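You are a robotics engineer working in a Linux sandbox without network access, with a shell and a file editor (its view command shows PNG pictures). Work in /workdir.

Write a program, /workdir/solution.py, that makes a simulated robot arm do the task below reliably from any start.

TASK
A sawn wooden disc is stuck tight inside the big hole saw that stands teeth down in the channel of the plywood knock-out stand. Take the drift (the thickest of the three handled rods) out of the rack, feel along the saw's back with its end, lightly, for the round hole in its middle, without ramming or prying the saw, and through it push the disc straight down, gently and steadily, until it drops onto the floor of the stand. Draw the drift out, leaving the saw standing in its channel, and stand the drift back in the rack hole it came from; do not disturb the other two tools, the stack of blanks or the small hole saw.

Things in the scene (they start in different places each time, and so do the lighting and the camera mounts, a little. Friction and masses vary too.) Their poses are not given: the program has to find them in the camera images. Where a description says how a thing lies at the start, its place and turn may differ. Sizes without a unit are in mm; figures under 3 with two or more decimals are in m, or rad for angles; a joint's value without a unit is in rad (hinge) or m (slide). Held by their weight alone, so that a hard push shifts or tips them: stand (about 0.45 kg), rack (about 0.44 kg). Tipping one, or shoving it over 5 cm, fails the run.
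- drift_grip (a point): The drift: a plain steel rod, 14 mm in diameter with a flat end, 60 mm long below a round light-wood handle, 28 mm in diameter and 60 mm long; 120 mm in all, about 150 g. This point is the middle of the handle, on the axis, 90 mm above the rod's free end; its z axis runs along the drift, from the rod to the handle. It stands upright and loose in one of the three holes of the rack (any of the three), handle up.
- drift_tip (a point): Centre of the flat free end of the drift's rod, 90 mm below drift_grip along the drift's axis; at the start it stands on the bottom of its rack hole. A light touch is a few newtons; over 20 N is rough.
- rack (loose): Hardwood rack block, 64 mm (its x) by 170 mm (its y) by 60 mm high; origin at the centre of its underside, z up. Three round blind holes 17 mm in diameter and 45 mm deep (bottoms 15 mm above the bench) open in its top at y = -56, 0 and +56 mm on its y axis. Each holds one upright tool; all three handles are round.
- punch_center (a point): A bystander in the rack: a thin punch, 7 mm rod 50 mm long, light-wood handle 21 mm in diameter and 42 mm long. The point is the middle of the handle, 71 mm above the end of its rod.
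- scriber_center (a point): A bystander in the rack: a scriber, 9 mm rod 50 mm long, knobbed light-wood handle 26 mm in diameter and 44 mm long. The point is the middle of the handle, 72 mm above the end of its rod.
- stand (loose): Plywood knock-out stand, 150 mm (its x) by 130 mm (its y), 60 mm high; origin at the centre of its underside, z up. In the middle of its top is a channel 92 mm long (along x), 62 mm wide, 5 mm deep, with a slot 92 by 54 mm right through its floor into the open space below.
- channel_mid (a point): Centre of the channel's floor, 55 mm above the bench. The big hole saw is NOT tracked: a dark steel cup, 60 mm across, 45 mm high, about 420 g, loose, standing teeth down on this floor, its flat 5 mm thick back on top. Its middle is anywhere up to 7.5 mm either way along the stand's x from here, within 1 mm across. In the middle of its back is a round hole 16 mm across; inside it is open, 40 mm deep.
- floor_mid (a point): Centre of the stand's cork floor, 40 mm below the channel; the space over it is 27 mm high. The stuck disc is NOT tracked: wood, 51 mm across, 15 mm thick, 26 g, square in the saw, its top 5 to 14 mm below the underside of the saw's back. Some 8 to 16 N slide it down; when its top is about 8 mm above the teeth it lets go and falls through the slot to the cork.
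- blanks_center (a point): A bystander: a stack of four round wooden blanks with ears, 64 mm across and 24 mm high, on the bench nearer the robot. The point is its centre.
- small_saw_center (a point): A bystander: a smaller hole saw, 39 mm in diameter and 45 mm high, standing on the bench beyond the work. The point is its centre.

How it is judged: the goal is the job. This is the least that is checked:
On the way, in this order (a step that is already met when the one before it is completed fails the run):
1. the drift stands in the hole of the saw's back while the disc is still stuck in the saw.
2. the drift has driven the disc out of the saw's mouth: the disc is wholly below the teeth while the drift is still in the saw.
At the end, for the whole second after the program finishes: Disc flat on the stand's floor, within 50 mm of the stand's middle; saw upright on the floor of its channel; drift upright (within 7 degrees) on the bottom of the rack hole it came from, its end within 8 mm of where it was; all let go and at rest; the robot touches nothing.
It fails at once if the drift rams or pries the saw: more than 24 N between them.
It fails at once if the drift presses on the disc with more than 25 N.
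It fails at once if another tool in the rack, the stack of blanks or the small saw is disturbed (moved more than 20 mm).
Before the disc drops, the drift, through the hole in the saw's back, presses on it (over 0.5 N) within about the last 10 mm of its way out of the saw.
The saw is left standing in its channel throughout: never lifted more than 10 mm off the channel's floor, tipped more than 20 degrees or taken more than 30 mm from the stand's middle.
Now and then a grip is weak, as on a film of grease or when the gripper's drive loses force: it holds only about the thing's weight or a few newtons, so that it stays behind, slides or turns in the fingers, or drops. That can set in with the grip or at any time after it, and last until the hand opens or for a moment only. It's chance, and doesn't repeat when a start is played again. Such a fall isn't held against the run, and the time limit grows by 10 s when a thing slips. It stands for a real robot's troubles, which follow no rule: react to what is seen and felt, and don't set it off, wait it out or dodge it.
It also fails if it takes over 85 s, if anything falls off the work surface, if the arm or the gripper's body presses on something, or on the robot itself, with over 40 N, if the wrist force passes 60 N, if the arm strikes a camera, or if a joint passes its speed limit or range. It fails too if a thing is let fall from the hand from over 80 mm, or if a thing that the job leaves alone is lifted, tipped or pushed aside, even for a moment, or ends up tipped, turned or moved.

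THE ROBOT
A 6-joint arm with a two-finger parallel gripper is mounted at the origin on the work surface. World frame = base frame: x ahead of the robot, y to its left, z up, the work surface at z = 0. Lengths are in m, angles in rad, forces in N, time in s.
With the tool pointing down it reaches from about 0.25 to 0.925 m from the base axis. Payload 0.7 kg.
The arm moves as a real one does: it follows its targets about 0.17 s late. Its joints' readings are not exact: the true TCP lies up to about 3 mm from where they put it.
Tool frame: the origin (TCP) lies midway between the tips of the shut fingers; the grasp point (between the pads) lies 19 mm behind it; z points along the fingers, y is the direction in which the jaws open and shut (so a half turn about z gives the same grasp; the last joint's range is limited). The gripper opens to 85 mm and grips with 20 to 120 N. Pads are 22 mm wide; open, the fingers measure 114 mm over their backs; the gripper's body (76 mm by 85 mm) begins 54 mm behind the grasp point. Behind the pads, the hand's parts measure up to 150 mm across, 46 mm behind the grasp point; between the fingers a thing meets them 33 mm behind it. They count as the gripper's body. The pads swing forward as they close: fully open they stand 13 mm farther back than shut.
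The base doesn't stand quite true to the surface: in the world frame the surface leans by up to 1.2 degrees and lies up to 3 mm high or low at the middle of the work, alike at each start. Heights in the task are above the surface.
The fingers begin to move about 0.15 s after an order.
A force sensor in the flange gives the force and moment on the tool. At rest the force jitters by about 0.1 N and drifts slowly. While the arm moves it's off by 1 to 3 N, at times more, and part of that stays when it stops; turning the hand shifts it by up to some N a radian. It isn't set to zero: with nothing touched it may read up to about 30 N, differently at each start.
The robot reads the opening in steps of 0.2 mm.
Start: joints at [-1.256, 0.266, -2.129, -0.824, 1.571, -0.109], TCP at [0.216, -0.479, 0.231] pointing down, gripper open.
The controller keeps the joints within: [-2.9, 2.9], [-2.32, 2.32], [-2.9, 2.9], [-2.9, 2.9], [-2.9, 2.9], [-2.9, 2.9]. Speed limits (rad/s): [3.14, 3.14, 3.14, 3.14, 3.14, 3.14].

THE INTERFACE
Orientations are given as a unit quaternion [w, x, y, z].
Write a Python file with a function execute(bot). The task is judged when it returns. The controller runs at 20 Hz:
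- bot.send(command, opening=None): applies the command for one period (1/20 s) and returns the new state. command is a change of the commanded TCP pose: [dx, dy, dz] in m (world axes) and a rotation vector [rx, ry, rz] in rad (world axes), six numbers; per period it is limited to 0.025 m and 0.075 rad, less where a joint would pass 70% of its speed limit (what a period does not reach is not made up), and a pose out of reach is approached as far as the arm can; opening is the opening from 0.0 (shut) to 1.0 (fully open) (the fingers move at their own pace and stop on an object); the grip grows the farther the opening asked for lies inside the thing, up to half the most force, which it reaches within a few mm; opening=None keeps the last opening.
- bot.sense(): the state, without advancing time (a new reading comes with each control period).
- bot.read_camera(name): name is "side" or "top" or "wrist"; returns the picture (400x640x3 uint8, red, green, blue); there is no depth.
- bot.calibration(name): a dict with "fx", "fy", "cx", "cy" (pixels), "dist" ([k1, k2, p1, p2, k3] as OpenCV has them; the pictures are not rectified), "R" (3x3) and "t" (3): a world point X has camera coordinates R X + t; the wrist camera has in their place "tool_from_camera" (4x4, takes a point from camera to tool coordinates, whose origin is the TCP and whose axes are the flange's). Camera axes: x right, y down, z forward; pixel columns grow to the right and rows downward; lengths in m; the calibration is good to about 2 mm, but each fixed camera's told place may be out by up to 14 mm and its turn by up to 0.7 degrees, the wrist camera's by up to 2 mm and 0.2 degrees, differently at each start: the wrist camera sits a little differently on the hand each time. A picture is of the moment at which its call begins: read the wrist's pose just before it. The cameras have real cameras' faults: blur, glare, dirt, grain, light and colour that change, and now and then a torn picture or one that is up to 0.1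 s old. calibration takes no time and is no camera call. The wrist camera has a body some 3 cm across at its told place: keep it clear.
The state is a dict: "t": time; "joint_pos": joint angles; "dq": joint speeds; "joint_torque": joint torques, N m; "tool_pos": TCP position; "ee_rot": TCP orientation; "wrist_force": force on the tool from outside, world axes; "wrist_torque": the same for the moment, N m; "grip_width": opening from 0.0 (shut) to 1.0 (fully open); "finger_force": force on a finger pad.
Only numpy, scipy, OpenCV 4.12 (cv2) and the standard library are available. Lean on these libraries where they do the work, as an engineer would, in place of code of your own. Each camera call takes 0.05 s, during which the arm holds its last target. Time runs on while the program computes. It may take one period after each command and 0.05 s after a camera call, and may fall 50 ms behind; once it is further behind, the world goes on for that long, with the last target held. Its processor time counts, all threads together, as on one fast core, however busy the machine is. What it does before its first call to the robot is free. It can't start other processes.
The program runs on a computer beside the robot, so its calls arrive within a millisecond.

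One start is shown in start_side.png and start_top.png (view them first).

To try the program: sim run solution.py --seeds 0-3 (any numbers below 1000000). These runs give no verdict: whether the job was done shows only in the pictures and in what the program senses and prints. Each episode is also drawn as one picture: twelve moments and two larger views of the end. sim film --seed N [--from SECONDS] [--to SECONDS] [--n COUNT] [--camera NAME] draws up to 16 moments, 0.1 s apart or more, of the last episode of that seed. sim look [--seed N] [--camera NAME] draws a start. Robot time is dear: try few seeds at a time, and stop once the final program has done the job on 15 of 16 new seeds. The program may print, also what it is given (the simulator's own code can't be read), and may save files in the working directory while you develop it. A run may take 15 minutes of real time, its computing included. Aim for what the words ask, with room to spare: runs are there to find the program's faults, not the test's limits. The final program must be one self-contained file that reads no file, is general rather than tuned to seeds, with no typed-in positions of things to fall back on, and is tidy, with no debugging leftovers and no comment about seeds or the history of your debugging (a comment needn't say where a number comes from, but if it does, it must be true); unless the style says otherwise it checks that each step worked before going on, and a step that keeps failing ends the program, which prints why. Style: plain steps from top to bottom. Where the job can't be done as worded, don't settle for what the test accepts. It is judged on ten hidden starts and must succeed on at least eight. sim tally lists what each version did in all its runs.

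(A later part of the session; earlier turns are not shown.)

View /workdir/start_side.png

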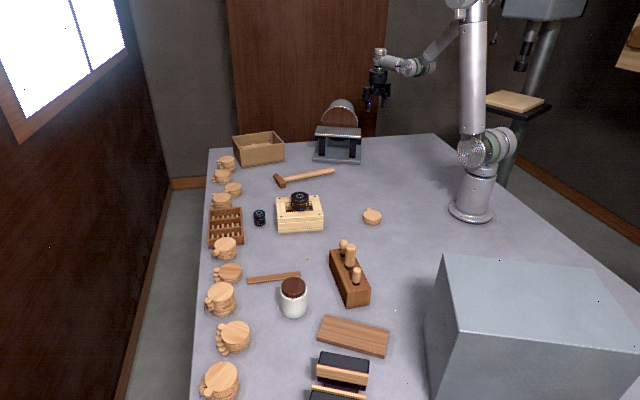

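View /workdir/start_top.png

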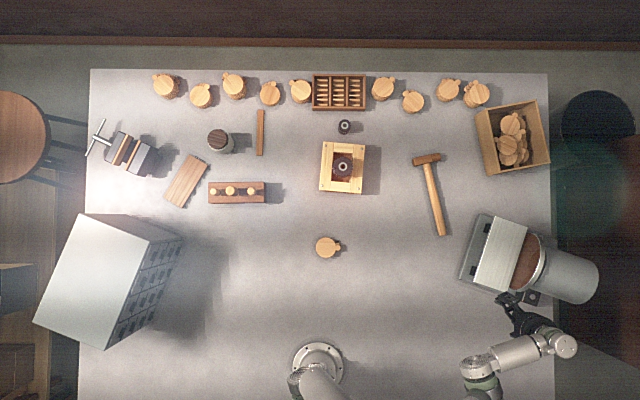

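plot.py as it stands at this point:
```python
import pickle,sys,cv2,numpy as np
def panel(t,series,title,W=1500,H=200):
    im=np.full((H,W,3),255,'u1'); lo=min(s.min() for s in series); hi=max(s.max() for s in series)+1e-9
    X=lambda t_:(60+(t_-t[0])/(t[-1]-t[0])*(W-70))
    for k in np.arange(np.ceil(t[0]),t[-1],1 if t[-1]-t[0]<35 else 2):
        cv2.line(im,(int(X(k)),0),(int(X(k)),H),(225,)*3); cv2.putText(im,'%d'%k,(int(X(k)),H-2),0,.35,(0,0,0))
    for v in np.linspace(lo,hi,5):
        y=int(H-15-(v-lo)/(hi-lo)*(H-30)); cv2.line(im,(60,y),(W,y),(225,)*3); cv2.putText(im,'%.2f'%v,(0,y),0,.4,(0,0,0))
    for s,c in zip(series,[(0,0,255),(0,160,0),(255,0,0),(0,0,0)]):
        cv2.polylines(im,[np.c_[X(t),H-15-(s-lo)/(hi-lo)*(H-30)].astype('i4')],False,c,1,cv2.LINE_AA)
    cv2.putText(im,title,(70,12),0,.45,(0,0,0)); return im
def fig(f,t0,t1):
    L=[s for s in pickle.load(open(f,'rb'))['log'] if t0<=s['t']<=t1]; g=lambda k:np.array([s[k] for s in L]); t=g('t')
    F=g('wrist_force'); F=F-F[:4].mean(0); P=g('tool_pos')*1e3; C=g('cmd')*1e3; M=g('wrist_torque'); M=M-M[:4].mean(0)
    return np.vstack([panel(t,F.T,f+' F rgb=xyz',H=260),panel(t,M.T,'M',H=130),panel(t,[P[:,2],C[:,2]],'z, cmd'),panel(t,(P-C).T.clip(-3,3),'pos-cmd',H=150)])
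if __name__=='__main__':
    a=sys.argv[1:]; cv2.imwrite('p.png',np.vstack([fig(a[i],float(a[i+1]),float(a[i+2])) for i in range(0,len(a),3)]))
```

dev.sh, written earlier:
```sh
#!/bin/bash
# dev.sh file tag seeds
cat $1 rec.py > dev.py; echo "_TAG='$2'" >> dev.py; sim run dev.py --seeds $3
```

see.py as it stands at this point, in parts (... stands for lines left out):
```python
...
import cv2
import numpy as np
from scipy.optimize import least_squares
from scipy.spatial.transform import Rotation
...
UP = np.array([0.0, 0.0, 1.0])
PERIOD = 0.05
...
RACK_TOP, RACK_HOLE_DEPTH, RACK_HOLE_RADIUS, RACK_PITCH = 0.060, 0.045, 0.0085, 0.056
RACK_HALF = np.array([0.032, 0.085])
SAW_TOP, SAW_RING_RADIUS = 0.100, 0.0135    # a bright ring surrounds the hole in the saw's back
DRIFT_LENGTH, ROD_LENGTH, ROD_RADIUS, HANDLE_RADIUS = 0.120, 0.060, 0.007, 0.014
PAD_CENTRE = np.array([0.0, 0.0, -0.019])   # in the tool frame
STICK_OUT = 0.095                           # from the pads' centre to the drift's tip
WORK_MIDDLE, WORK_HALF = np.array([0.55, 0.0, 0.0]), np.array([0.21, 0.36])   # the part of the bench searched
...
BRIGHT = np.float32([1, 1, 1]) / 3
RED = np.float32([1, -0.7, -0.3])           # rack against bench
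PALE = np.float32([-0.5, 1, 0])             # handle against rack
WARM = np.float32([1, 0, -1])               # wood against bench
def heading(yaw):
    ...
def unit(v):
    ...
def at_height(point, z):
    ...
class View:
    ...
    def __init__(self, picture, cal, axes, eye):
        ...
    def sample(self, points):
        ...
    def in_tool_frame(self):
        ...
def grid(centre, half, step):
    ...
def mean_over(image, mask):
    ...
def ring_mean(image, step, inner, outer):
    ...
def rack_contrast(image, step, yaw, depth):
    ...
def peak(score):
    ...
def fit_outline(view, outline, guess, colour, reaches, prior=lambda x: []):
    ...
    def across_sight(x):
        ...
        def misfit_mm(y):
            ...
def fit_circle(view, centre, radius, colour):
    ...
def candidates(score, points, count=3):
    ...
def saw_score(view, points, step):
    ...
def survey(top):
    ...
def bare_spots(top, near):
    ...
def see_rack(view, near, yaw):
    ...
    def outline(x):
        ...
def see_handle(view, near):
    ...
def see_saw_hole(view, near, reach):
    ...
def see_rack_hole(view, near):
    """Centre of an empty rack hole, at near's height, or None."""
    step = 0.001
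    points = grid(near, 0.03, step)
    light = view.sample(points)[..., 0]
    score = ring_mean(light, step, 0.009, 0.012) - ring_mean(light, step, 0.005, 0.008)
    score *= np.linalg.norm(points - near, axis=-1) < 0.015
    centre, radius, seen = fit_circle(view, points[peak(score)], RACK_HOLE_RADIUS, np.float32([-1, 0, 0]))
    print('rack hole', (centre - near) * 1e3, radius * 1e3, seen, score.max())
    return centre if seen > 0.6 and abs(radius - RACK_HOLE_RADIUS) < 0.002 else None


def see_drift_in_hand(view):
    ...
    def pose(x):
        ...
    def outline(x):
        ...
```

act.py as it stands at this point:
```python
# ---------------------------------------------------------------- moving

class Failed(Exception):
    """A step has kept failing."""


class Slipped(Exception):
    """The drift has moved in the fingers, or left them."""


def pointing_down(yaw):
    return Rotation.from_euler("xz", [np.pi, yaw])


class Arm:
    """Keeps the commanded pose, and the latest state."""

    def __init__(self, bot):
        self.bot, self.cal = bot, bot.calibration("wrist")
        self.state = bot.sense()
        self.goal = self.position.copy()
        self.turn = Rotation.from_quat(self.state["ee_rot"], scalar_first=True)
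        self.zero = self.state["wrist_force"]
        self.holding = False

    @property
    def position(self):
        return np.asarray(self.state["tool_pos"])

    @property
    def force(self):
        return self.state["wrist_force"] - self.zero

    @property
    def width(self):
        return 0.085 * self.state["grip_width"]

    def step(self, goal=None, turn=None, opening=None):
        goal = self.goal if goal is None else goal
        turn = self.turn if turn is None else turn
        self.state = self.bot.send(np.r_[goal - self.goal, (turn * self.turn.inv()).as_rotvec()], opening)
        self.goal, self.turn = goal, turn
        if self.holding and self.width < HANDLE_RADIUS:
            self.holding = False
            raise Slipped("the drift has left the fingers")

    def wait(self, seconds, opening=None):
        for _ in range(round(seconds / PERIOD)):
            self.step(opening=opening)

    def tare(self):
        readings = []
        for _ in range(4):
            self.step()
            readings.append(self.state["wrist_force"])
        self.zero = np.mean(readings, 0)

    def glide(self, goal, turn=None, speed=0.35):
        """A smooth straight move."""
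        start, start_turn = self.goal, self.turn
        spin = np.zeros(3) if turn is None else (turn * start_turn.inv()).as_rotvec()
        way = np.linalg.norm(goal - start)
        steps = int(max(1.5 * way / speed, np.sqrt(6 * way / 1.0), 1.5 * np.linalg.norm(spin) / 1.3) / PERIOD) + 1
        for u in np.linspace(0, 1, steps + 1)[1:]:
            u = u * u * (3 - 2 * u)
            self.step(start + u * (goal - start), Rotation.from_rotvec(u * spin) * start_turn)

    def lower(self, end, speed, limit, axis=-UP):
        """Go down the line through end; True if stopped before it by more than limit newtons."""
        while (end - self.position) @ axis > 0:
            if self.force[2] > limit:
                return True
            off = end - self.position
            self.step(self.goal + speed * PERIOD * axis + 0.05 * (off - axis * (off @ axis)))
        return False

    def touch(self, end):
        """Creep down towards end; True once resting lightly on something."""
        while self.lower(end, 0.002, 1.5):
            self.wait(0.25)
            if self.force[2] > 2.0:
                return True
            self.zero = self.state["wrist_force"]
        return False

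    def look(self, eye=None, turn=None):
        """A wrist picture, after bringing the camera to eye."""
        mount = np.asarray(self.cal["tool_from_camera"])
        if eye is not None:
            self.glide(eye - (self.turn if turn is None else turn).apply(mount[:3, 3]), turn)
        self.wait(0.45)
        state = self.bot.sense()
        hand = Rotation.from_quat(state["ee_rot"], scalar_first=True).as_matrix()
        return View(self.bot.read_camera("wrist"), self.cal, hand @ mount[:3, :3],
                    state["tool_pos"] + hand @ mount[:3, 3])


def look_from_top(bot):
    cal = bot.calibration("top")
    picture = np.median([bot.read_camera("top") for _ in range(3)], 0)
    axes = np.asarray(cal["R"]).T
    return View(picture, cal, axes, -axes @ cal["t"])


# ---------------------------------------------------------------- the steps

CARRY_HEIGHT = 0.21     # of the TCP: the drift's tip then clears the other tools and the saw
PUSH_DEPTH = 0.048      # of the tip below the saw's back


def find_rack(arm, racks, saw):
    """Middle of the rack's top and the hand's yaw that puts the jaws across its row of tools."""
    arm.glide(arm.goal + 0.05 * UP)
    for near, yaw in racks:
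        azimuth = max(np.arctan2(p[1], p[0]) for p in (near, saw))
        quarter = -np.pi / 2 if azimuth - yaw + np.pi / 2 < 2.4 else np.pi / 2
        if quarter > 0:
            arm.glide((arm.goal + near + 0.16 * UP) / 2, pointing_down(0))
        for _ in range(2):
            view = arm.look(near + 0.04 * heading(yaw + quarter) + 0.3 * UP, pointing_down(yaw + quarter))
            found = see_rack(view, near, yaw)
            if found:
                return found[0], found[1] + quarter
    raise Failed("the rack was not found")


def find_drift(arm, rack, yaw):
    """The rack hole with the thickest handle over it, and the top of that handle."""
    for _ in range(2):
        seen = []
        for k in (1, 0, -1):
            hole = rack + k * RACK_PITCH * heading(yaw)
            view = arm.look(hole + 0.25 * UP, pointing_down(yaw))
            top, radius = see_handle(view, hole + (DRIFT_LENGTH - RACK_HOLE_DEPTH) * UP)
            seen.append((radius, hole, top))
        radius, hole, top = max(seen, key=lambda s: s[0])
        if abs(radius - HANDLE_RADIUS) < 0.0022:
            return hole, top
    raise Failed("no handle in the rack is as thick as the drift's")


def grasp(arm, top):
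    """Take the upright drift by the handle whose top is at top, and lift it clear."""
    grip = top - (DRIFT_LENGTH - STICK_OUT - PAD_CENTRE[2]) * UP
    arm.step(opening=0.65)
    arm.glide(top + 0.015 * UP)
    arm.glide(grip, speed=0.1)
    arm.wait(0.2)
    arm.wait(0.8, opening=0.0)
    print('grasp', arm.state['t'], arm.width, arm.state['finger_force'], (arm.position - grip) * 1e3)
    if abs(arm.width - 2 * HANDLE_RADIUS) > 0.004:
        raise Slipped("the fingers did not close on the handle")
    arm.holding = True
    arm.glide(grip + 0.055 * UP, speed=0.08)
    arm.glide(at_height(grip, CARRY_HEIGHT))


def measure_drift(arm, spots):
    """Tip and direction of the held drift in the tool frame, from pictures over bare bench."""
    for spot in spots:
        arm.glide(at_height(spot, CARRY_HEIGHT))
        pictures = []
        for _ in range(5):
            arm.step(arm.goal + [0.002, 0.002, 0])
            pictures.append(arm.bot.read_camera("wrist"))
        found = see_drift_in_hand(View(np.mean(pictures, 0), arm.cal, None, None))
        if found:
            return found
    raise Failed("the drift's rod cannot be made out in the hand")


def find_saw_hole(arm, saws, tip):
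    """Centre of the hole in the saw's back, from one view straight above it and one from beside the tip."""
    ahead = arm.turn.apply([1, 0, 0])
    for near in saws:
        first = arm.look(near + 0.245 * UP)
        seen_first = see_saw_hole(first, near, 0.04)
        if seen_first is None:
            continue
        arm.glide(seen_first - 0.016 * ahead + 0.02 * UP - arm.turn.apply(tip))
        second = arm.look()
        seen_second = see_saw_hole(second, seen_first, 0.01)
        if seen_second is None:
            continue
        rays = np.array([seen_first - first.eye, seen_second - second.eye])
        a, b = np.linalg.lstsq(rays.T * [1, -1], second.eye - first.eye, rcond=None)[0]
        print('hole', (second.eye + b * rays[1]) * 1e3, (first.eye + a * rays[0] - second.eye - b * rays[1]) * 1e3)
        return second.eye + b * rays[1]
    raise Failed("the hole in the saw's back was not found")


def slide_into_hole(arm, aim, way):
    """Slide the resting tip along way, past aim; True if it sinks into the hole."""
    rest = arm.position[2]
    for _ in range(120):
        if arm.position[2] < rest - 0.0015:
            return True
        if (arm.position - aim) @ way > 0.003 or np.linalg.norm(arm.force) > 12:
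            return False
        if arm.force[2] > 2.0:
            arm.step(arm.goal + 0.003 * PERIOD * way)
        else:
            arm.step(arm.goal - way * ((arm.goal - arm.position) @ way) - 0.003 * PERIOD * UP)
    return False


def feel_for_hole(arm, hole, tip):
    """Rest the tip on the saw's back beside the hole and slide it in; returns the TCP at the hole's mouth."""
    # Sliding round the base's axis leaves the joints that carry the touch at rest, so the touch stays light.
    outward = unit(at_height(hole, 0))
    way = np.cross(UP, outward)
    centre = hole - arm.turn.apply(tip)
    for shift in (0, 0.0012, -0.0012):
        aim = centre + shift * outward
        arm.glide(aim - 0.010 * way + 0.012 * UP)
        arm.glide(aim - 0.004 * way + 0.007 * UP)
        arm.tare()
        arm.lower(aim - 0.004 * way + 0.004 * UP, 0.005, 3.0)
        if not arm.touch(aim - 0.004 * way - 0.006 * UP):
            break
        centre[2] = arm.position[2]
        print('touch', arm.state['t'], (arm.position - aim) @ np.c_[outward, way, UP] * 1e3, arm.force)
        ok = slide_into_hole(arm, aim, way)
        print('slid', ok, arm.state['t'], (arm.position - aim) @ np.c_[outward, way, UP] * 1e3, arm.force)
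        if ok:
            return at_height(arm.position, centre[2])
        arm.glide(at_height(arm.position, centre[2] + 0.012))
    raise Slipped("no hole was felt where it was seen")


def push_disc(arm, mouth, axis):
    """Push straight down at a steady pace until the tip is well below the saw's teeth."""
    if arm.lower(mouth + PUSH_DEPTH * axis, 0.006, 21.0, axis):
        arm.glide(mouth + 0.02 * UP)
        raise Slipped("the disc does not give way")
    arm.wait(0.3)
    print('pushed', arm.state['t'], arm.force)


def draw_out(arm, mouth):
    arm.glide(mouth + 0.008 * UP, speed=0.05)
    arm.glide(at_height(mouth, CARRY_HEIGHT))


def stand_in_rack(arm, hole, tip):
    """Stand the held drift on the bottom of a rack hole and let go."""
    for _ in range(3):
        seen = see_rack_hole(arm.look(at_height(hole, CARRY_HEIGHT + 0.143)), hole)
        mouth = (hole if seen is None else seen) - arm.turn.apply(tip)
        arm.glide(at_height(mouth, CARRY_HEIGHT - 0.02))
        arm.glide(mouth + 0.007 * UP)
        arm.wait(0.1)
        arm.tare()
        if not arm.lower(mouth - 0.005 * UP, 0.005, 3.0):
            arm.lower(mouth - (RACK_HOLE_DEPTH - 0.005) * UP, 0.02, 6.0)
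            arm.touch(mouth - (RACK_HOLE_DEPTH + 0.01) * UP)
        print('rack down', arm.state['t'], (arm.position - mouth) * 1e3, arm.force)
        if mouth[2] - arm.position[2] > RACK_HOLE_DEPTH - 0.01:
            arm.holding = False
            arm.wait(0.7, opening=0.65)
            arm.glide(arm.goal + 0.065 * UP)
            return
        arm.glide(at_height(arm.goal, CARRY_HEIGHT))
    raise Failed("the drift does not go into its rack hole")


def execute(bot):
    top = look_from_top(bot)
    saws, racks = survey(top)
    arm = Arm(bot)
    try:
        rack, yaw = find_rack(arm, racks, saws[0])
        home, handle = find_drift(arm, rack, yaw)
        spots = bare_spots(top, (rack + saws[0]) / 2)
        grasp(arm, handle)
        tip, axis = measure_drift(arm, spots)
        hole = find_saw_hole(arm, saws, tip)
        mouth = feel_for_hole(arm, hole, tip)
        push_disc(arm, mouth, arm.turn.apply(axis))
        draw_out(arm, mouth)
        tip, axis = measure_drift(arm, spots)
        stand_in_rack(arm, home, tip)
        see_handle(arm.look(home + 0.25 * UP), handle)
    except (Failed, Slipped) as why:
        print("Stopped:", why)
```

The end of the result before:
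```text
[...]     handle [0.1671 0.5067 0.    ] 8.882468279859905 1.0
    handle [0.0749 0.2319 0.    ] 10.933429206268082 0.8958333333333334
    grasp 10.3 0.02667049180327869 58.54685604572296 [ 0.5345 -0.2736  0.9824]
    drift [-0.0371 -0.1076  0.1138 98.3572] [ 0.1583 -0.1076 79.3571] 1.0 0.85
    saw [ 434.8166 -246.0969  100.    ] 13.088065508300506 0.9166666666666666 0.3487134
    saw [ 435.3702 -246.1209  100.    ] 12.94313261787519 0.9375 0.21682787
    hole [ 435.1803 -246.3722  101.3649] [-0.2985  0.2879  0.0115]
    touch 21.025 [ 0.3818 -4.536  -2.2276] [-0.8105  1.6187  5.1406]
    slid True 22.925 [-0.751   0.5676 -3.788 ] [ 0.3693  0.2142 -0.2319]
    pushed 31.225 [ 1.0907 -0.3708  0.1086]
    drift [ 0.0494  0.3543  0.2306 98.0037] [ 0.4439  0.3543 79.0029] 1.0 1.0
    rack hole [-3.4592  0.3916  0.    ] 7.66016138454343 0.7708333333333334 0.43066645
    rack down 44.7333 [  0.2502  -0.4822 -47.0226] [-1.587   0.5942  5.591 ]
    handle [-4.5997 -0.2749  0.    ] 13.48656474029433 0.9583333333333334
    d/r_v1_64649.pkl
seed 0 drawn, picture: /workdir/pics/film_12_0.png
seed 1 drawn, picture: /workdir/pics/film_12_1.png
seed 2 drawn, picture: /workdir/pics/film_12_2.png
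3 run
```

```bash
cd /workdir; python3 plot.py d/r_v1_64649.pkl 18 34 d/r_v1_39854.pkl 17.5 33; cp p.png p1.png; python3 plot.py d/r_v1_64649.pkl 8 14 d/r_v1_64649.pkl 37 47
```

View /workdir/p1.png

View /workdir/p.png

View /workdir/pics/film_12_2.png

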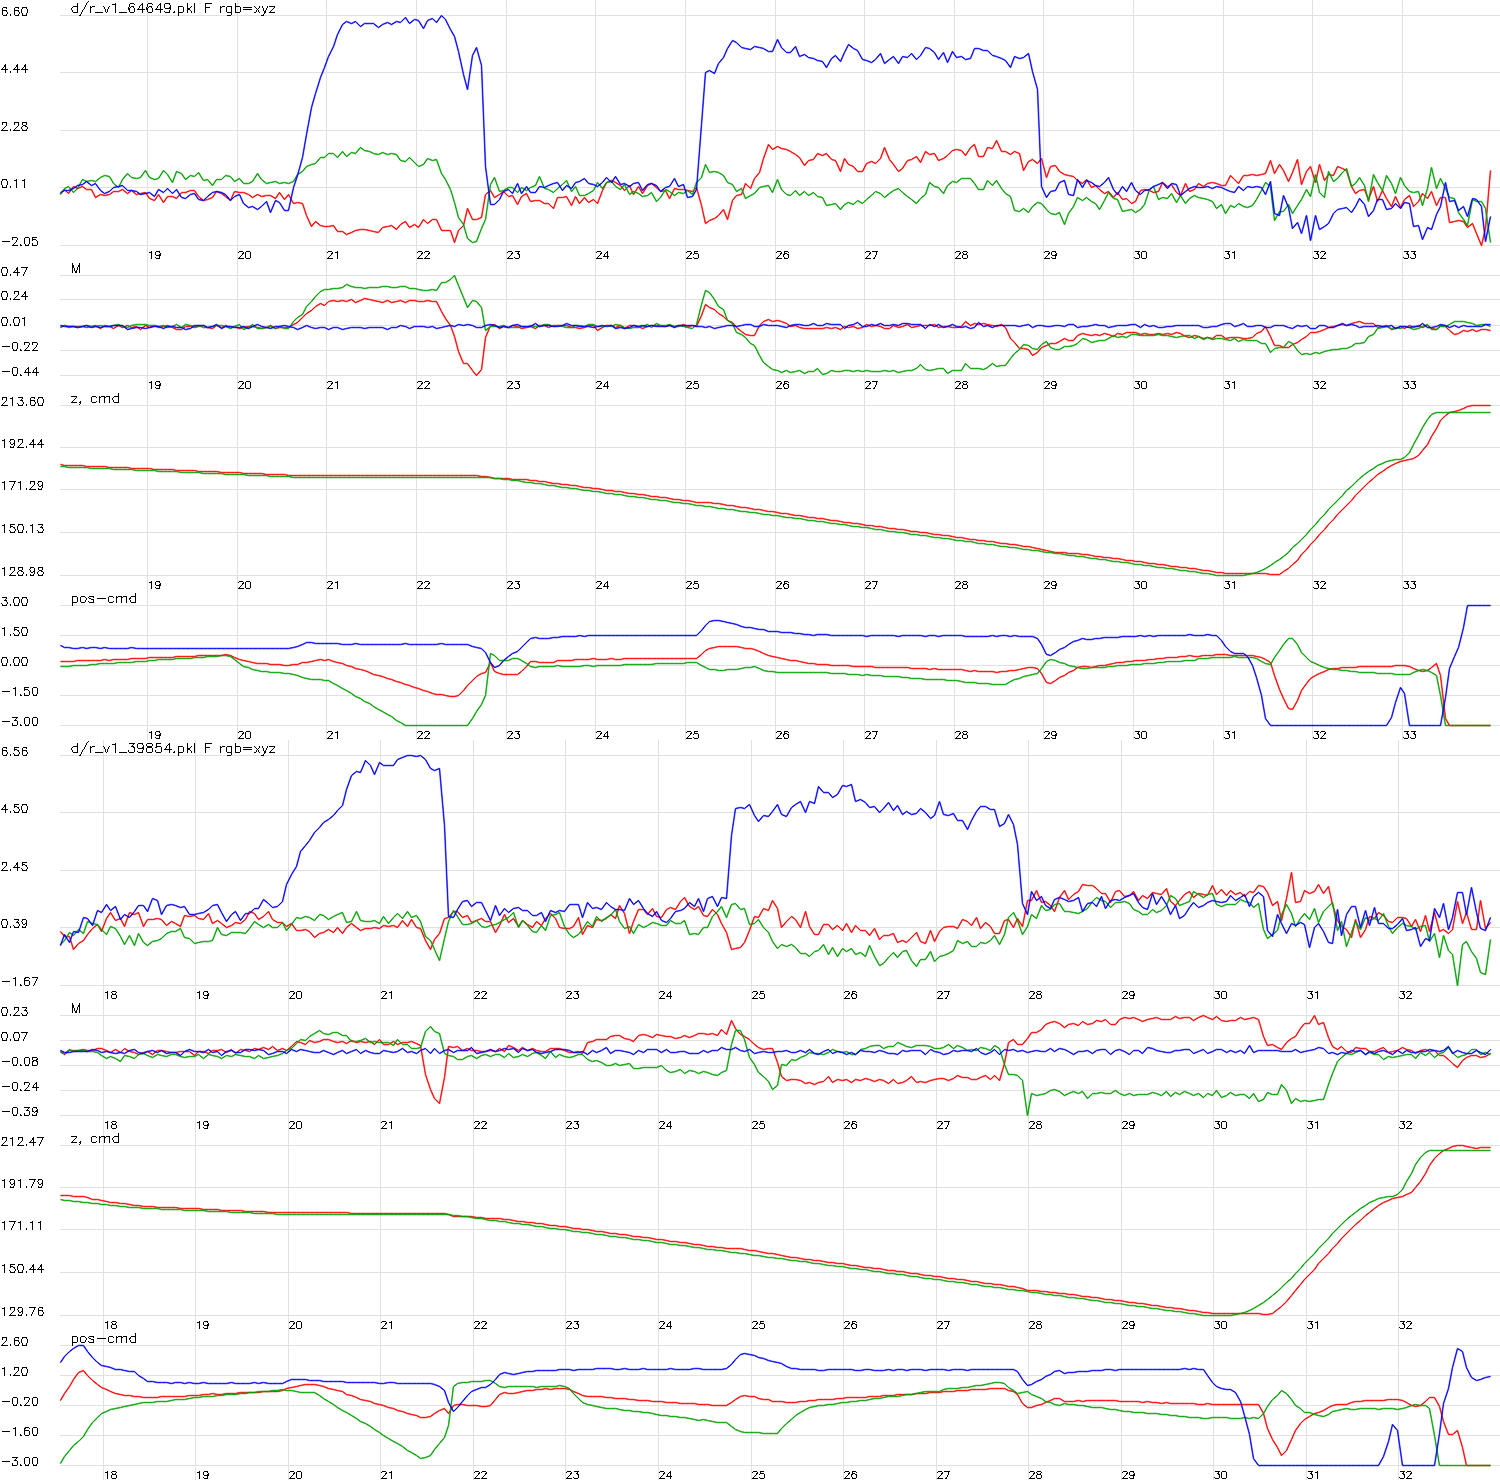

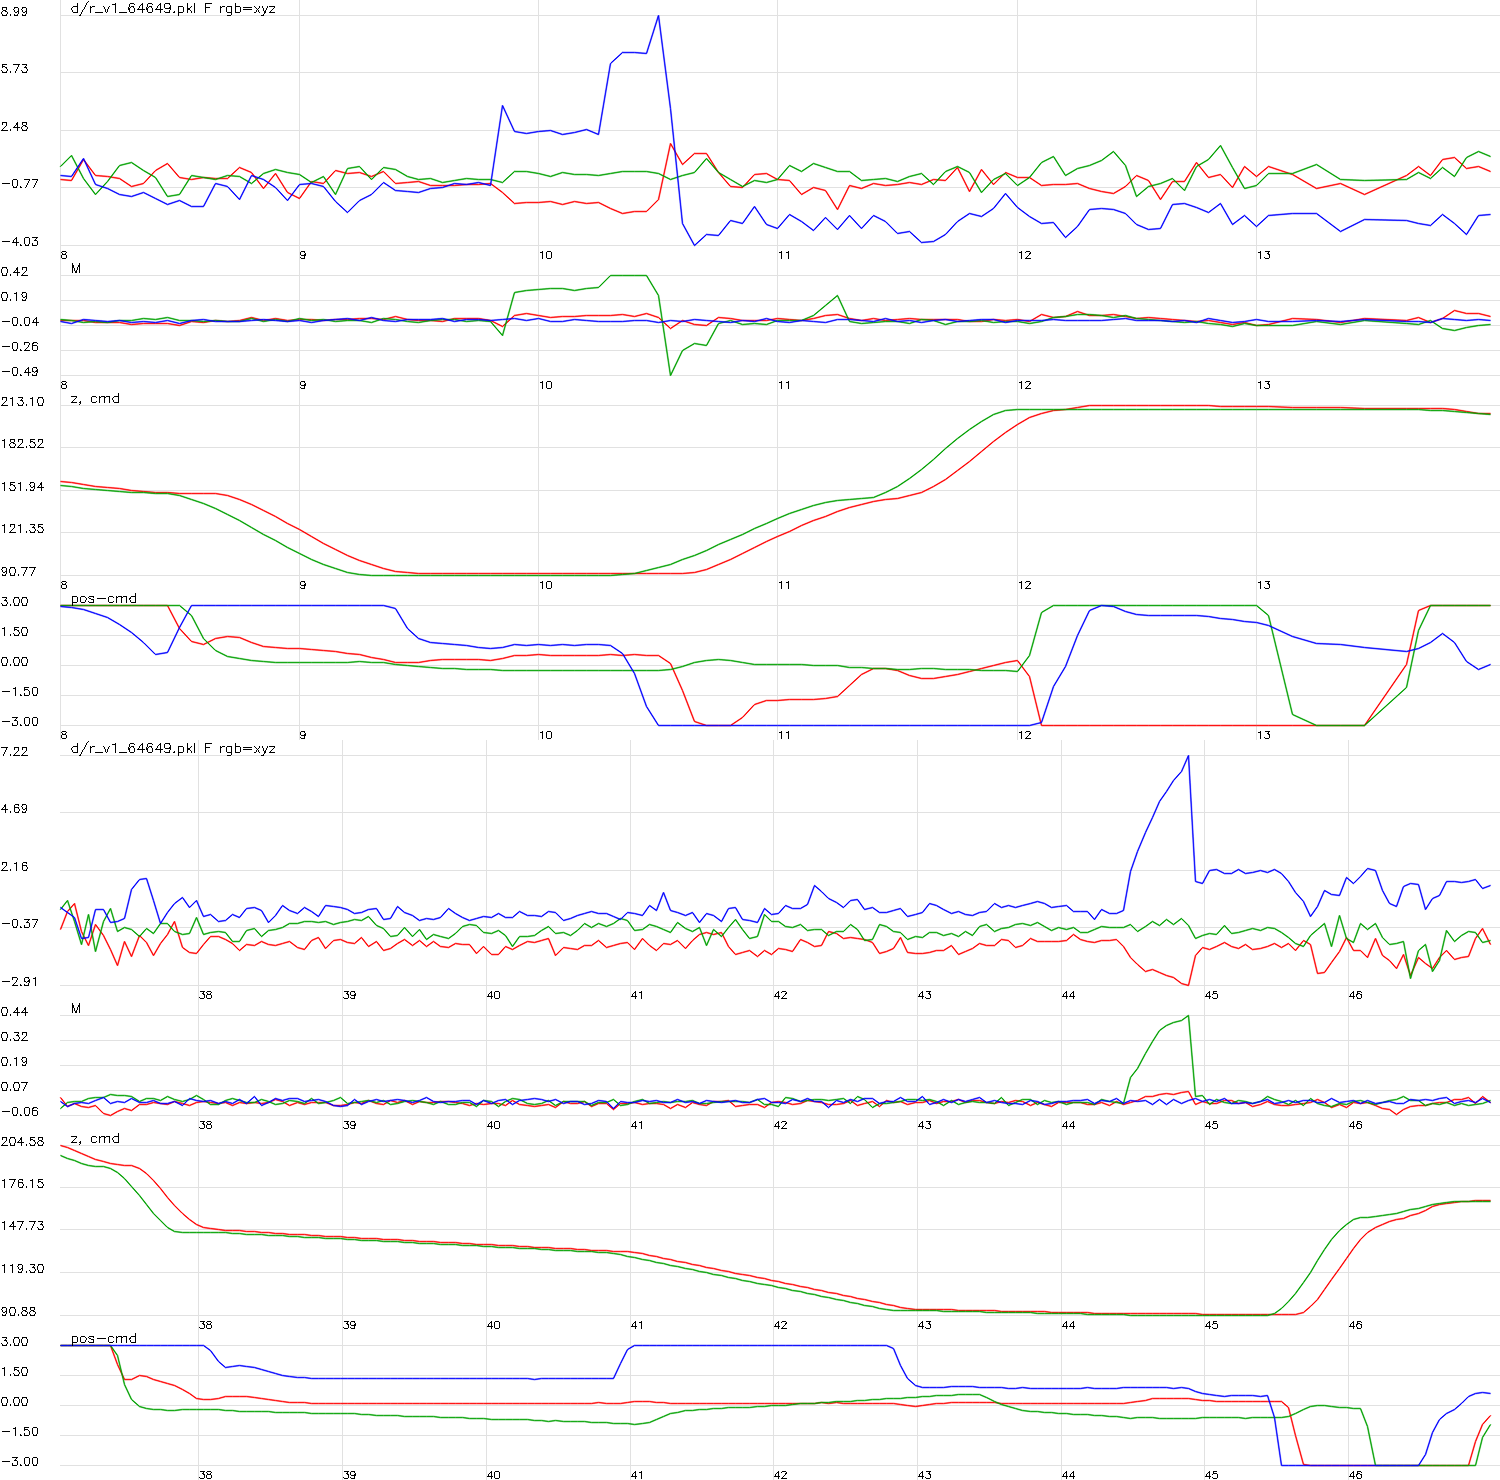

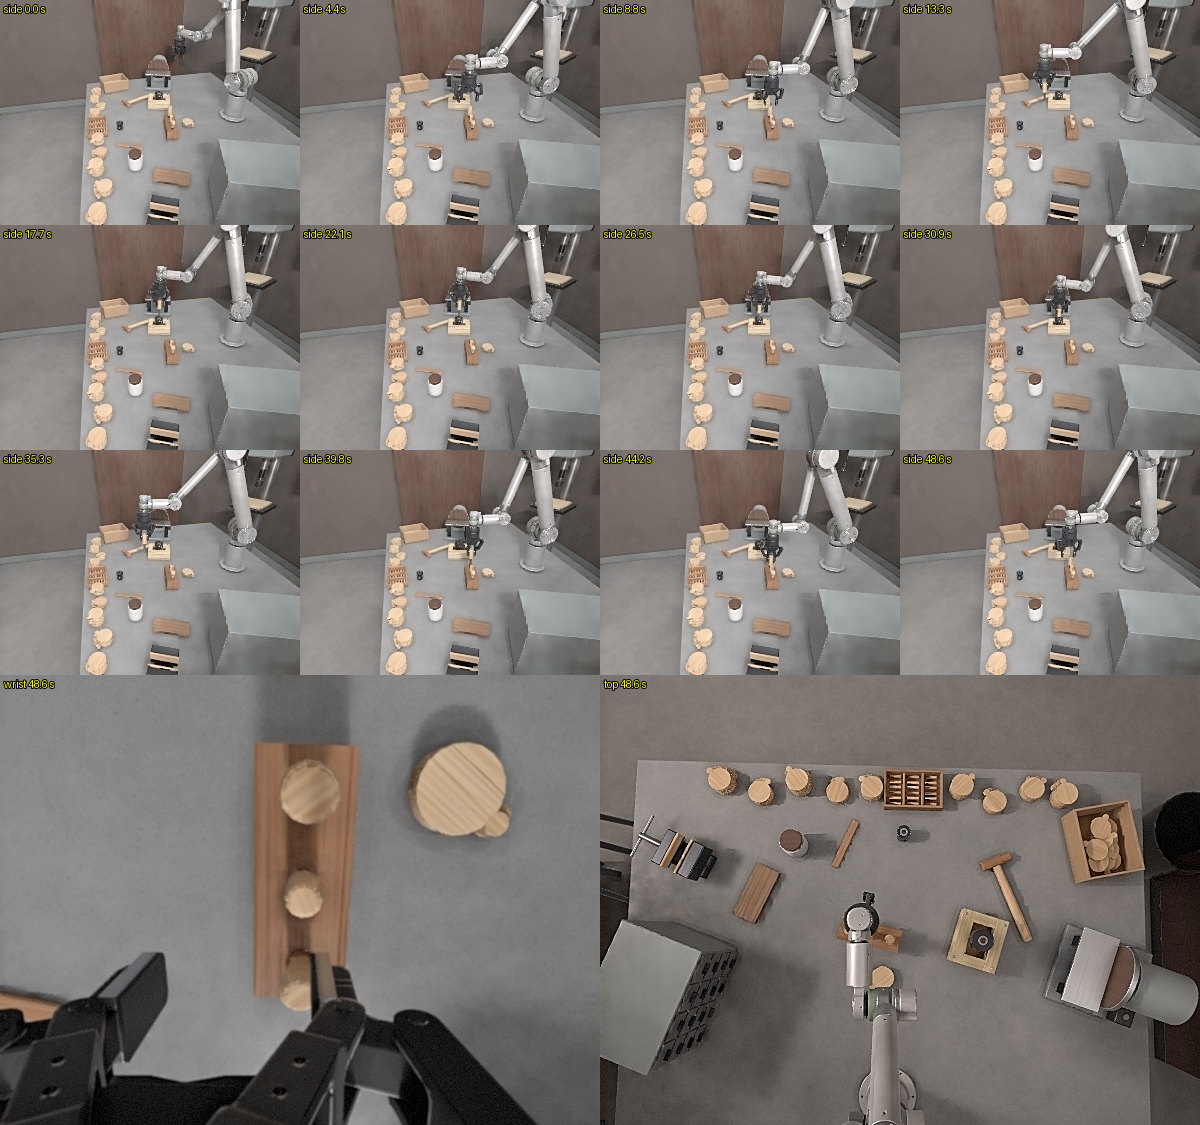

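```bash
cd /workdir; python3 - <<'E'
s=open('see.py').read()
s=s.replace("abs(radius - RACK_HOLE_RADIUS) < 0.002 else None","0.6 < radius / RACK_HOLE_RADIUS < 1.15 else None")
open('see.py','w').write(s)
s=open('act.py').read()
s=s.replace('''    def lower(self, end, speed, limit, axis=-UP):
        """Go down the line through end; True if stopped before it by more than limit newtons."""''','''    def creep(self, end, speed, limit=np.inf, axis=-UP):
        """Go to end along the line axis through it; True if stopped short by more than limit newtons from below."""''').replace('.lower(','.creep(')
s=s.replace('''    arm.glide(grip, speed=0.1)
    arm.wait(0.2)
    arm.wait(0.8, opening=0.0)
''','''    # The grip is reached from below: the joints swerve when they reverse, which would drag the rack.
    arm.glide(grip - 0.004 * UP, speed=0.1)
    arm.creep(grip - 0.002 * UP, 0.006)
    arm.creep(grip - 0.0015 * UP, 0.006, axis=UP)
    arm.wait(0.2)
    arm.wait(0.7, opening=0.0)
''')
s=s.replace('''    arm.glide(grip + 0.055 * UP, speed=0.08)
    arm.glide(at_height(grip, CARRY_HEIGHT))
''','''    arm.look()
    draw_out(arm, 0.05)
''')
s=s.replace('''def draw_out(arm, mouth):
    arm.glide(mouth + 0.008 * UP, speed=0.05)
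    arm.glide(at_height(mouth, CARRY_HEIGHT))
''','''def draw_out(arm, depth):
    start = arm.position
    arm.creep(start + 0.002 * UP, 0.005, axis=UP)
    arm.creep(start + depth * UP, 0.04, axis=UP)
    arm.glide(at_height(start, CARRY_HEIGHT))
''').replace("draw_out(arm, mouth)","draw_out(arm, 0.048)")
s=s.replace("return at_height(arm.position, centre[2])","return at_height((arm.position + aim) / 2, centre[2])")
s=s.replace('''        print("Stopped:", why)''','''        print("Stopped:", why, arm.state['t']); arm.look(); arm.wait(1); bot.read_camera('top')''')
s=s.replace('''    arm.glide(grip - 0.004 * UP, speed=0.1)
    arm.creep(grip - 0.002 * UP, 0.006)
    arm.creep(grip - 0.0015 * UP, 0.006, axis=UP)
''','''    arm.glide(grip - 0.004 * UP, speed=0.1)
    arm.wait(0.25)
    arm.creep(grip - 0.0015 * UP, 0.006, axis=UP)
''')
open('act.py','w').write(s)
E
cat see.py act.py > v2.py; ./dev.sh v2.py v2 100-107 | grep -v drawn
```

```text
seed 100: ran (52.64 s, 0.24 s of it while the program computed)
  peaks (forces smoothed over 0.04 s; joint_speed as a share of its limit): {'wrist_N': 6.14, 'joint_speed': 0.34}
  printed:
    rack [0.475  0.1512 0.0622 0.0524] 0.9375
    handle [-0.8506  0.8421  0.    ] 13.356942297392372 0.9166666666666666
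    handle [-0.4208  0.535   0.    ] 10.862922203555662 0.7916666666666666
    handle [-0.8063  0.718   0.    ] 8.656812138192043 0.8958333333333334
    grasp 11.4667 0.02667049180327869 58.711899518966675 [-0.1675 -0.2646  0.5471]
    drift [-0.1108 -0.8762  0.1937 98.7346] [ 0.223  -0.8762 79.7341] 1.0 1.0
    saw [ 618.5852 -152.6507  100.    ] 13.581250056689214 1.0 0.6447654
    saw [ 618.929 -152.494  100.   ] 13.500418646454888 0.9583333333333334 0.5781598
    hole [ 618.7403 -152.9203  102.0126] [-0.1935  0.1093  0.005 ]
    touch 22.8833 [ 0.4576 -3.8456 -0.067 ] [-0.1144  0.3811  3.6097]
    slid True 25.3333 [-0.8071  0.1136 -2.0787] [-0.0779 -0.3201 -0.1909]
    pushed 33.6833 [ 0.7772 -0.2213  0.089 ]
    drift [-0.1265 -0.3767  0.0689 99.2618] [-0.0071 -0.3767 80.2618] 1.0 1.0
    rack hole [-1.1194  1.7169  0.    ] 7.074470951966871 0.7708333333333334 1.0612302
    rack down 48.7917 [  0.4478  -0.3854 -48.8527] [-1.0439 -0.1421  4.7014]
    handle [-0.9453  0.7684  0.    ] 13.41599932626864 0.8541666666666666
    d/r_v2_76688.pkl
seed 101: ran (53.48 s, 0.23 s of it while the program computed)
  peaks (forces smoothed over 0.04 s; joint_speed as a share of its limit): {'wrist_N': 5.02, 'joint_speed': 0.32}
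  printed:
    rack [ 0.4685 -0.2547  0.0627  0.0261] 1.0
    handle [-0.4786  0.1848  0.    ] 11.017516220527504 0.8125
    handle [-0.774   1.2296  0.    ] 12.966661422375253 0.8541666666666666
    handle [-0.4223  0.4956  0.    ] 8.824560375956462 0.8125
    grasp 9.9917 0.02667049180327869 58.654210567474365 [-0.5289  0.2325  0.8028]
    drift [ -0.0415  -0.8664   0.3278 100.9378] [ 0.536  -0.8664 81.9362] 1.0 0.9
    saw [428.7098 223.8548 100.    ] 13.473589125082269 1.0 0.79969454
    saw [428.6379 223.837  100.    ] 13.434840012197485 1.0 0.743546
    hole [428.6634 223.8909  99.7374] [ 0.0449 -0.027  -0.0012]
    touch 24.1083 [ 0.2972 -4.4844 -5.3721] [-0.8453 -0.1413  4.1676]
    slid True 25.8583 [-0.5429  0.5092 -6.8748] [1.3297 0.886  0.5014]
    pushed 34.1083 [1.1546 1.4985 0.6753]
    drift [  0.0327  -0.3477   0.1317 100.7212] [ 0.2641 -0.3477 81.721 ] 1.0 1.0
    rack hole [-0.0604  0.556   0.    ] 6.227554994729338 1.0 0.91098976
    rack down 49.625 [  0.5393   0.2784 -49.8966] [-0.9927  0.6294  4.7452]
    handle [-0.0976 -0.3457  0.    ] 13.089521185172394 0.8333333333333334
    d/r_v2_40476.pkl
seed 102: ran (52.13 s, 0.23 s of it while the program computed)
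  peaks (forces smoothed over 0.04 s; joint_speed as a share of its limit): {'wrist_N': 6.48, 'joint_speed': 0.34}
  printed:
    rack [ 0.5815  0.0888  0.0599 -0.2516] 0.9375
    handle [0.1617 0.8136 0.    ] 8.516888603562556 0.9375
    handle [-0.1779  0.3366  0.    ] 13.204942632191523 0.7916666666666666
    handle [-0.5436  1.8748  0.    ] 9.282454145418757 0.75
    grasp 11.55 0.02667049180327869 58.788036704063416 [-0.5007 -0.3224  0.7289]
    drift [-0.1057 -0.631  -0.1632 97.4882] [-0.3835 -0.631  78.4878] 1.0 0.95
    saw [ 565.4445 -258.3714  100.    ] 13.039564787214026 1.0 0.23674726
    saw [ 565.7197 -258.2104  100.    ] 12.986487121532889 0.9583333333333334 0.23037338
    hole [ 565.5693 -258.3855  100.985 ] [-0.0578  0.0575  0.0014]
    touch 23.4167 [ 0.4755 -4.6147 -0.814 ] [-0.3899  0.9903  4.2715]
    slid True 25.7167 [-0.7965  0.0685 -2.8068] [-0.2167  0.1138 -0.83  ]
    pushed 34.0667 [ 0.218  -0.7521 -0.4673]
    drift [-0.0965 -0.2933 -0.2679 97.8933] [-0.5542 -0.2933 78.8922] 1.0 1.0
    rack hole [-0.3552  1.2959  0.    ] 7.733702228418686 0.9375 0.6924486
    rack down 48.2833 [  0.0921   0.4218 -47.2353] [-0.0774 -0.2784  4.444 ]
    handle [-1.206   1.5906  0.    ] 13.295153598933215 0.9375
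    d/r_v2_14860.pkl
seed 103: ran (50.83 s, 0.23 s of it while the program computed)
  peaks (forces smoothed over 0.04 s; joint_speed as a share of its limit): {'wrist_N': 5.29, 'joint_speed': 0.33}
  printed:
    rack [ 0.6136 -0.2748  0.0629 -0.2629] 0.975
    handle [-0.5767  0.4283  0.    ] 13.722076921256368 0.8958333333333334
    handle [-0.2137  0.1456  0.    ] 11.15805029991503 1.0
    handle [-0.379  0.364  0.   ] 8.92959353907134 0.9375
    grasp 10.8083 0.02667049180327869 58.456769585609436 [-0.3738  0.0432  1.1119]
    drift [ 0.0328  0.5871  0.3339 96.4912] [ 0.5951  0.5871 77.4896] 0.7333333333333333 1.0
    saw [568.9162  59.8007 100.    ] 13.395591080153793 1.0 0.70232725
    saw [569.1903  59.7215 100.    ] 13.133579189599606 0.9166666666666666 0.3500967
    hole [569.1518  59.6769 100.2573] [-0.2343  0.1434 -0.0103]
    touch 22.675 [ 0.2849 -3.6662 -0.519 ] [-1.2783  0.0206  3.624 ]
    slid True 25.025 [-0.7293  1.0697 -2.0859] [-0.1342 -0.134  -0.0723]
    pushed 33.425 [ 1.2626 -1.0741  0.7485]
    drift [-0.0746  0.9885  0.2399 96.9369] [ 0.3313  0.9885 77.936 ] 0.7333333333333333 1.0
    rack hole [0.3937 0.3343 0.    ] 6.361714085996933 1.0 0.7502527
    rack down 47.0333 [ -0.0443  -0.8221 -45.8468] [-0.9903  0.7564  4.358 ]
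    handle [ 0.2682 -0.235   0.    ] 13.68438333414828 0.9375
    d/r_v2_44370.pkl
seed 104: ran (51.83 s, 0.28 s of it while the program computed)
  peaks (forces smoothed over 0.04 s; joint_speed as a share of its limit): {'wrist_N': 5.3, 'joint_speed': 0.33}
  printed:
    rack [ 0.5777  0.2686  0.0612 -0.1278] 0.9625
    handle [0.533  1.1525 0.    ] 10.798327649959017 0.75
    handle [0.6695 1.1965 0.    ] 13.200650314695059 0.6458333333333334
    handle [0.0119 0.7575 0.    ] 8.682031329828467 0.875
    grasp 12.15 0.02667049180327869 58.913304805755615 [-0.1236 -0.3637  1.118 ]
    drift [-0.2393 -0.6166 -0.1946 97.8349] [-0.5716 -0.6166 78.8343] 1.0 1.0
    saw [ 516.0944 -175.7578  100.    ] 13.334257802296106 1.0 0.6111231
    saw [ 516.3835 -175.3142  100.    ] 13.31225693902449 1.0 0.48813915
    hole [ 516.1113 -175.7277  102.0989] [-0.1017  0.0394 -0.0054]
    touch 23.725 [ 0.3466 -4.3192 -0.8264] [-0.0132  0.3802  2.8517]
    slid True 25.425 [-0.9123  0.1666 -2.457 ] [ 0.4682 -0.3006  0.1802]
    pushed 33.775 [ 0.1036 -0.6133 -0.0192]
    drift [-0.2217 -0.3425 -0.0753 97.4884] [-0.3498 -0.3425 78.4883] 1.0 1.0
    rack hole [0.0515 1.1835 0.    ] 6.319649980362818 0.8541666666666666 1.0892713
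    rack down 47.9333 [  0.664   -0.4137 -46.6253] [-1.213   0.2354  4.981 ]
    handle [-0.7204 -0.3188  0.    ] 13.605362940578946 0.7291666666666666
    d/r_v2_54224.pkl
seed 105: ran (53.13 s, 0.23 s of it while the program computed)
  peaks (forces smoothed over 0.04 s; joint_speed as a share of its limit): {'wrist_N': 5.06, 'joint_speed': 0.29}
  printed:
    rack [0.6211 0.0465 0.0649 0.0198] 0.7125
    handle [-0.5246  2.3282  0.    ] 9.357529475084647 0.75
    handle [-0.5051  0.7485  0.    ] 8.630769836931037 0.9791666666666666
    handle [-0.6213  1.2199  0.    ] 12.35493641621467 0.6875
    grasp 11.3833 0.02667049180327869 58.79728138446808 [-0.2552 -0.5288  1.0109]
    drift [ -0.0711   0.465    0.3489 100.5116] [ 0.5409  0.465  81.5098] 1.0 0.75
    saw [ 618.9659 -236.6619  100.    ] 13.328190669443932 1.0 0.55095625
    saw [ 619.488  -234.9733  100.    ] 13.492663552669 1.0 0.5325494
    hole [ 618.9968 -236.0656  105.1651] [ 0.2867 -0.1508 -0.0046]
    touch 24.0083 [ 0.349  -4.6571 -2.8323] [-0.9718  0.7869  2.9813]
    slid True 25.3583 [-0.7156 -0.1848 -4.7288] [-0.1881 -0.0874  0.0062]
    pushed 33.7083 [1.5114 1.9934 0.9078]
    drift [ -0.0331   1.2929   0.3584 100.7283] [ 0.597   1.2929 81.7264] 1.0 1.0
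    rack hole [-1.4959  0.4617  0.    ] 6.228523089374081 0.8125 1.0370235
    rack down 49.325 [  0.2373   0.6588 -49.9335] [-0.9885 -0.7764  4.224 ]
    handle [-1.4357 -0.3184  0.    ] 12.712362137894988 0.6666666666666666
    d/r_v2_87506.pkl
seed 106: ran (52.66 s, 0.26 s of it while the program computed)
  peaks (forces smoothed over 0.04 s; joint_speed as a share of its limit): {'wrist_N': 6.36, 'joint_speed': 0.24}
  printed:
    rack [ 0.6018 -0.1376  0.0651  0.223 ] 0.7875
    handle [-0.7121 -0.2562  0.    ] 13.222087125320368 0.75
    handle [-0.4657 -0.4494  0.    ] 8.698304994050588 0.9166666666666666
    handle [-0.421  -0.4457  0.    ] 10.653696487471572 0.875
    grasp 10.9167 0.02667049180327869 58.68521690368652 [-0.5759  0.0336  0.9947]
    drift [-0.0999 -0.8013  0.3457 99.8612] [ 0.5026 -0.8013 80.8593] 1.0 0.9
    saw [645.7168  76.5743 100.    ] 13.570035164346464 1.0 0.7834859
    saw [646.2606  76.8987 100.    ] 13.492746898508134 1.0 0.72412443
    hole [646.1147  76.3321 102.5403] [-0.2295  0.1509  0.0205]
    touch 23.8417 [ 0.3881 -4.6194 -2.5964] [-0.7018 -0.0387  3.2946]
    slid True 25.4917 [-0.8321  0.3795 -4.7597] [ 0.0721 -0.2699 -0.1138]
    pushed 33.8417 [0.944  2.3037 1.0506]
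    drift [-0.0986 -0.1156  0.3665 99.8518] [ 0.5402 -0.1156 80.8498] 1.0 1.0
    rack hole [ 1.019  -0.0844  0.    ] 6.3210569683639175 0.9791666666666666 1.0793808
    rack down 48.8583 [  0.4367   0.5073 -48.852 ] [-0.875  -0.2878  3.4481]
    handle [ 0.5194 -0.3671  0.    ] 12.419311500433016 0.6875
    d/r_v2_54030.pkl
seed 107: ran (48.51 s, 0.26 s of it while the program computed)
  peaks (forces smoothed over 0.04 s; joint_speed as a share of its limit): {'wrist_N': 4.8, 'joint_speed': 0.34}
  printed:
    rack [ 0.5158  0.053   0.0594 -0.106 ] 0.8125
    handle [-0.5489  1.1151  0.    ] 9.0554348314263 0.9166666666666666
    handle [-1.5973  2.1275  0.    ] 9.768823216210414 0.7291666666666666
    handle [-0.7927  1.2343  0.    ] 13.626638414097604 0.875
    grasp 10.9583 0.02667049180327869 58.58128309249878 [-0.1719 -0.492   0.8041]
    drift [-0.1382 -0.4886  0.128  94.7438] [ 0.0734 -0.4886 75.7436] 1.0 0.6
    saw [ 584.0312 -233.2962  100.    ] 13.612308350599067 1.0 0.83854914
    saw [ 584.3336 -232.9865  100.    ] 13.637074517690134 0.9375 0.7654195
    hole [ 584.0546 -233.4265  102.2108] [-0.0426  0.0323  0.0011]
    touch 21.8 [ 0.1175 -3.5359  1.0034] [-1.0725  0.0892  3.0475]
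    slid True 23.15 [-0.8255 -0.7314 -0.5703] [-0.3784 -0.3461 -0.2571]
    pushed 31.55 [0.1367 0.2641 0.6585]
    drift [-0.197   0.2275  0.3443 95.1378] [ 0.3747  0.2275 76.1361] 1.0 0.95
    rack hole [-0.8264  1.5716  0.    ] 7.035359065881091 0.9791666666666666 1.2548971
    rack down 44.7083 [  0.0738   0.4379 -44.4834] [-0.7608 -0.6789  4.9727]
    handle [-1.0099  1.4162  0.    ] 13.603804234712973 0.875
    d/r_v2_60704.pkl
8 run
```

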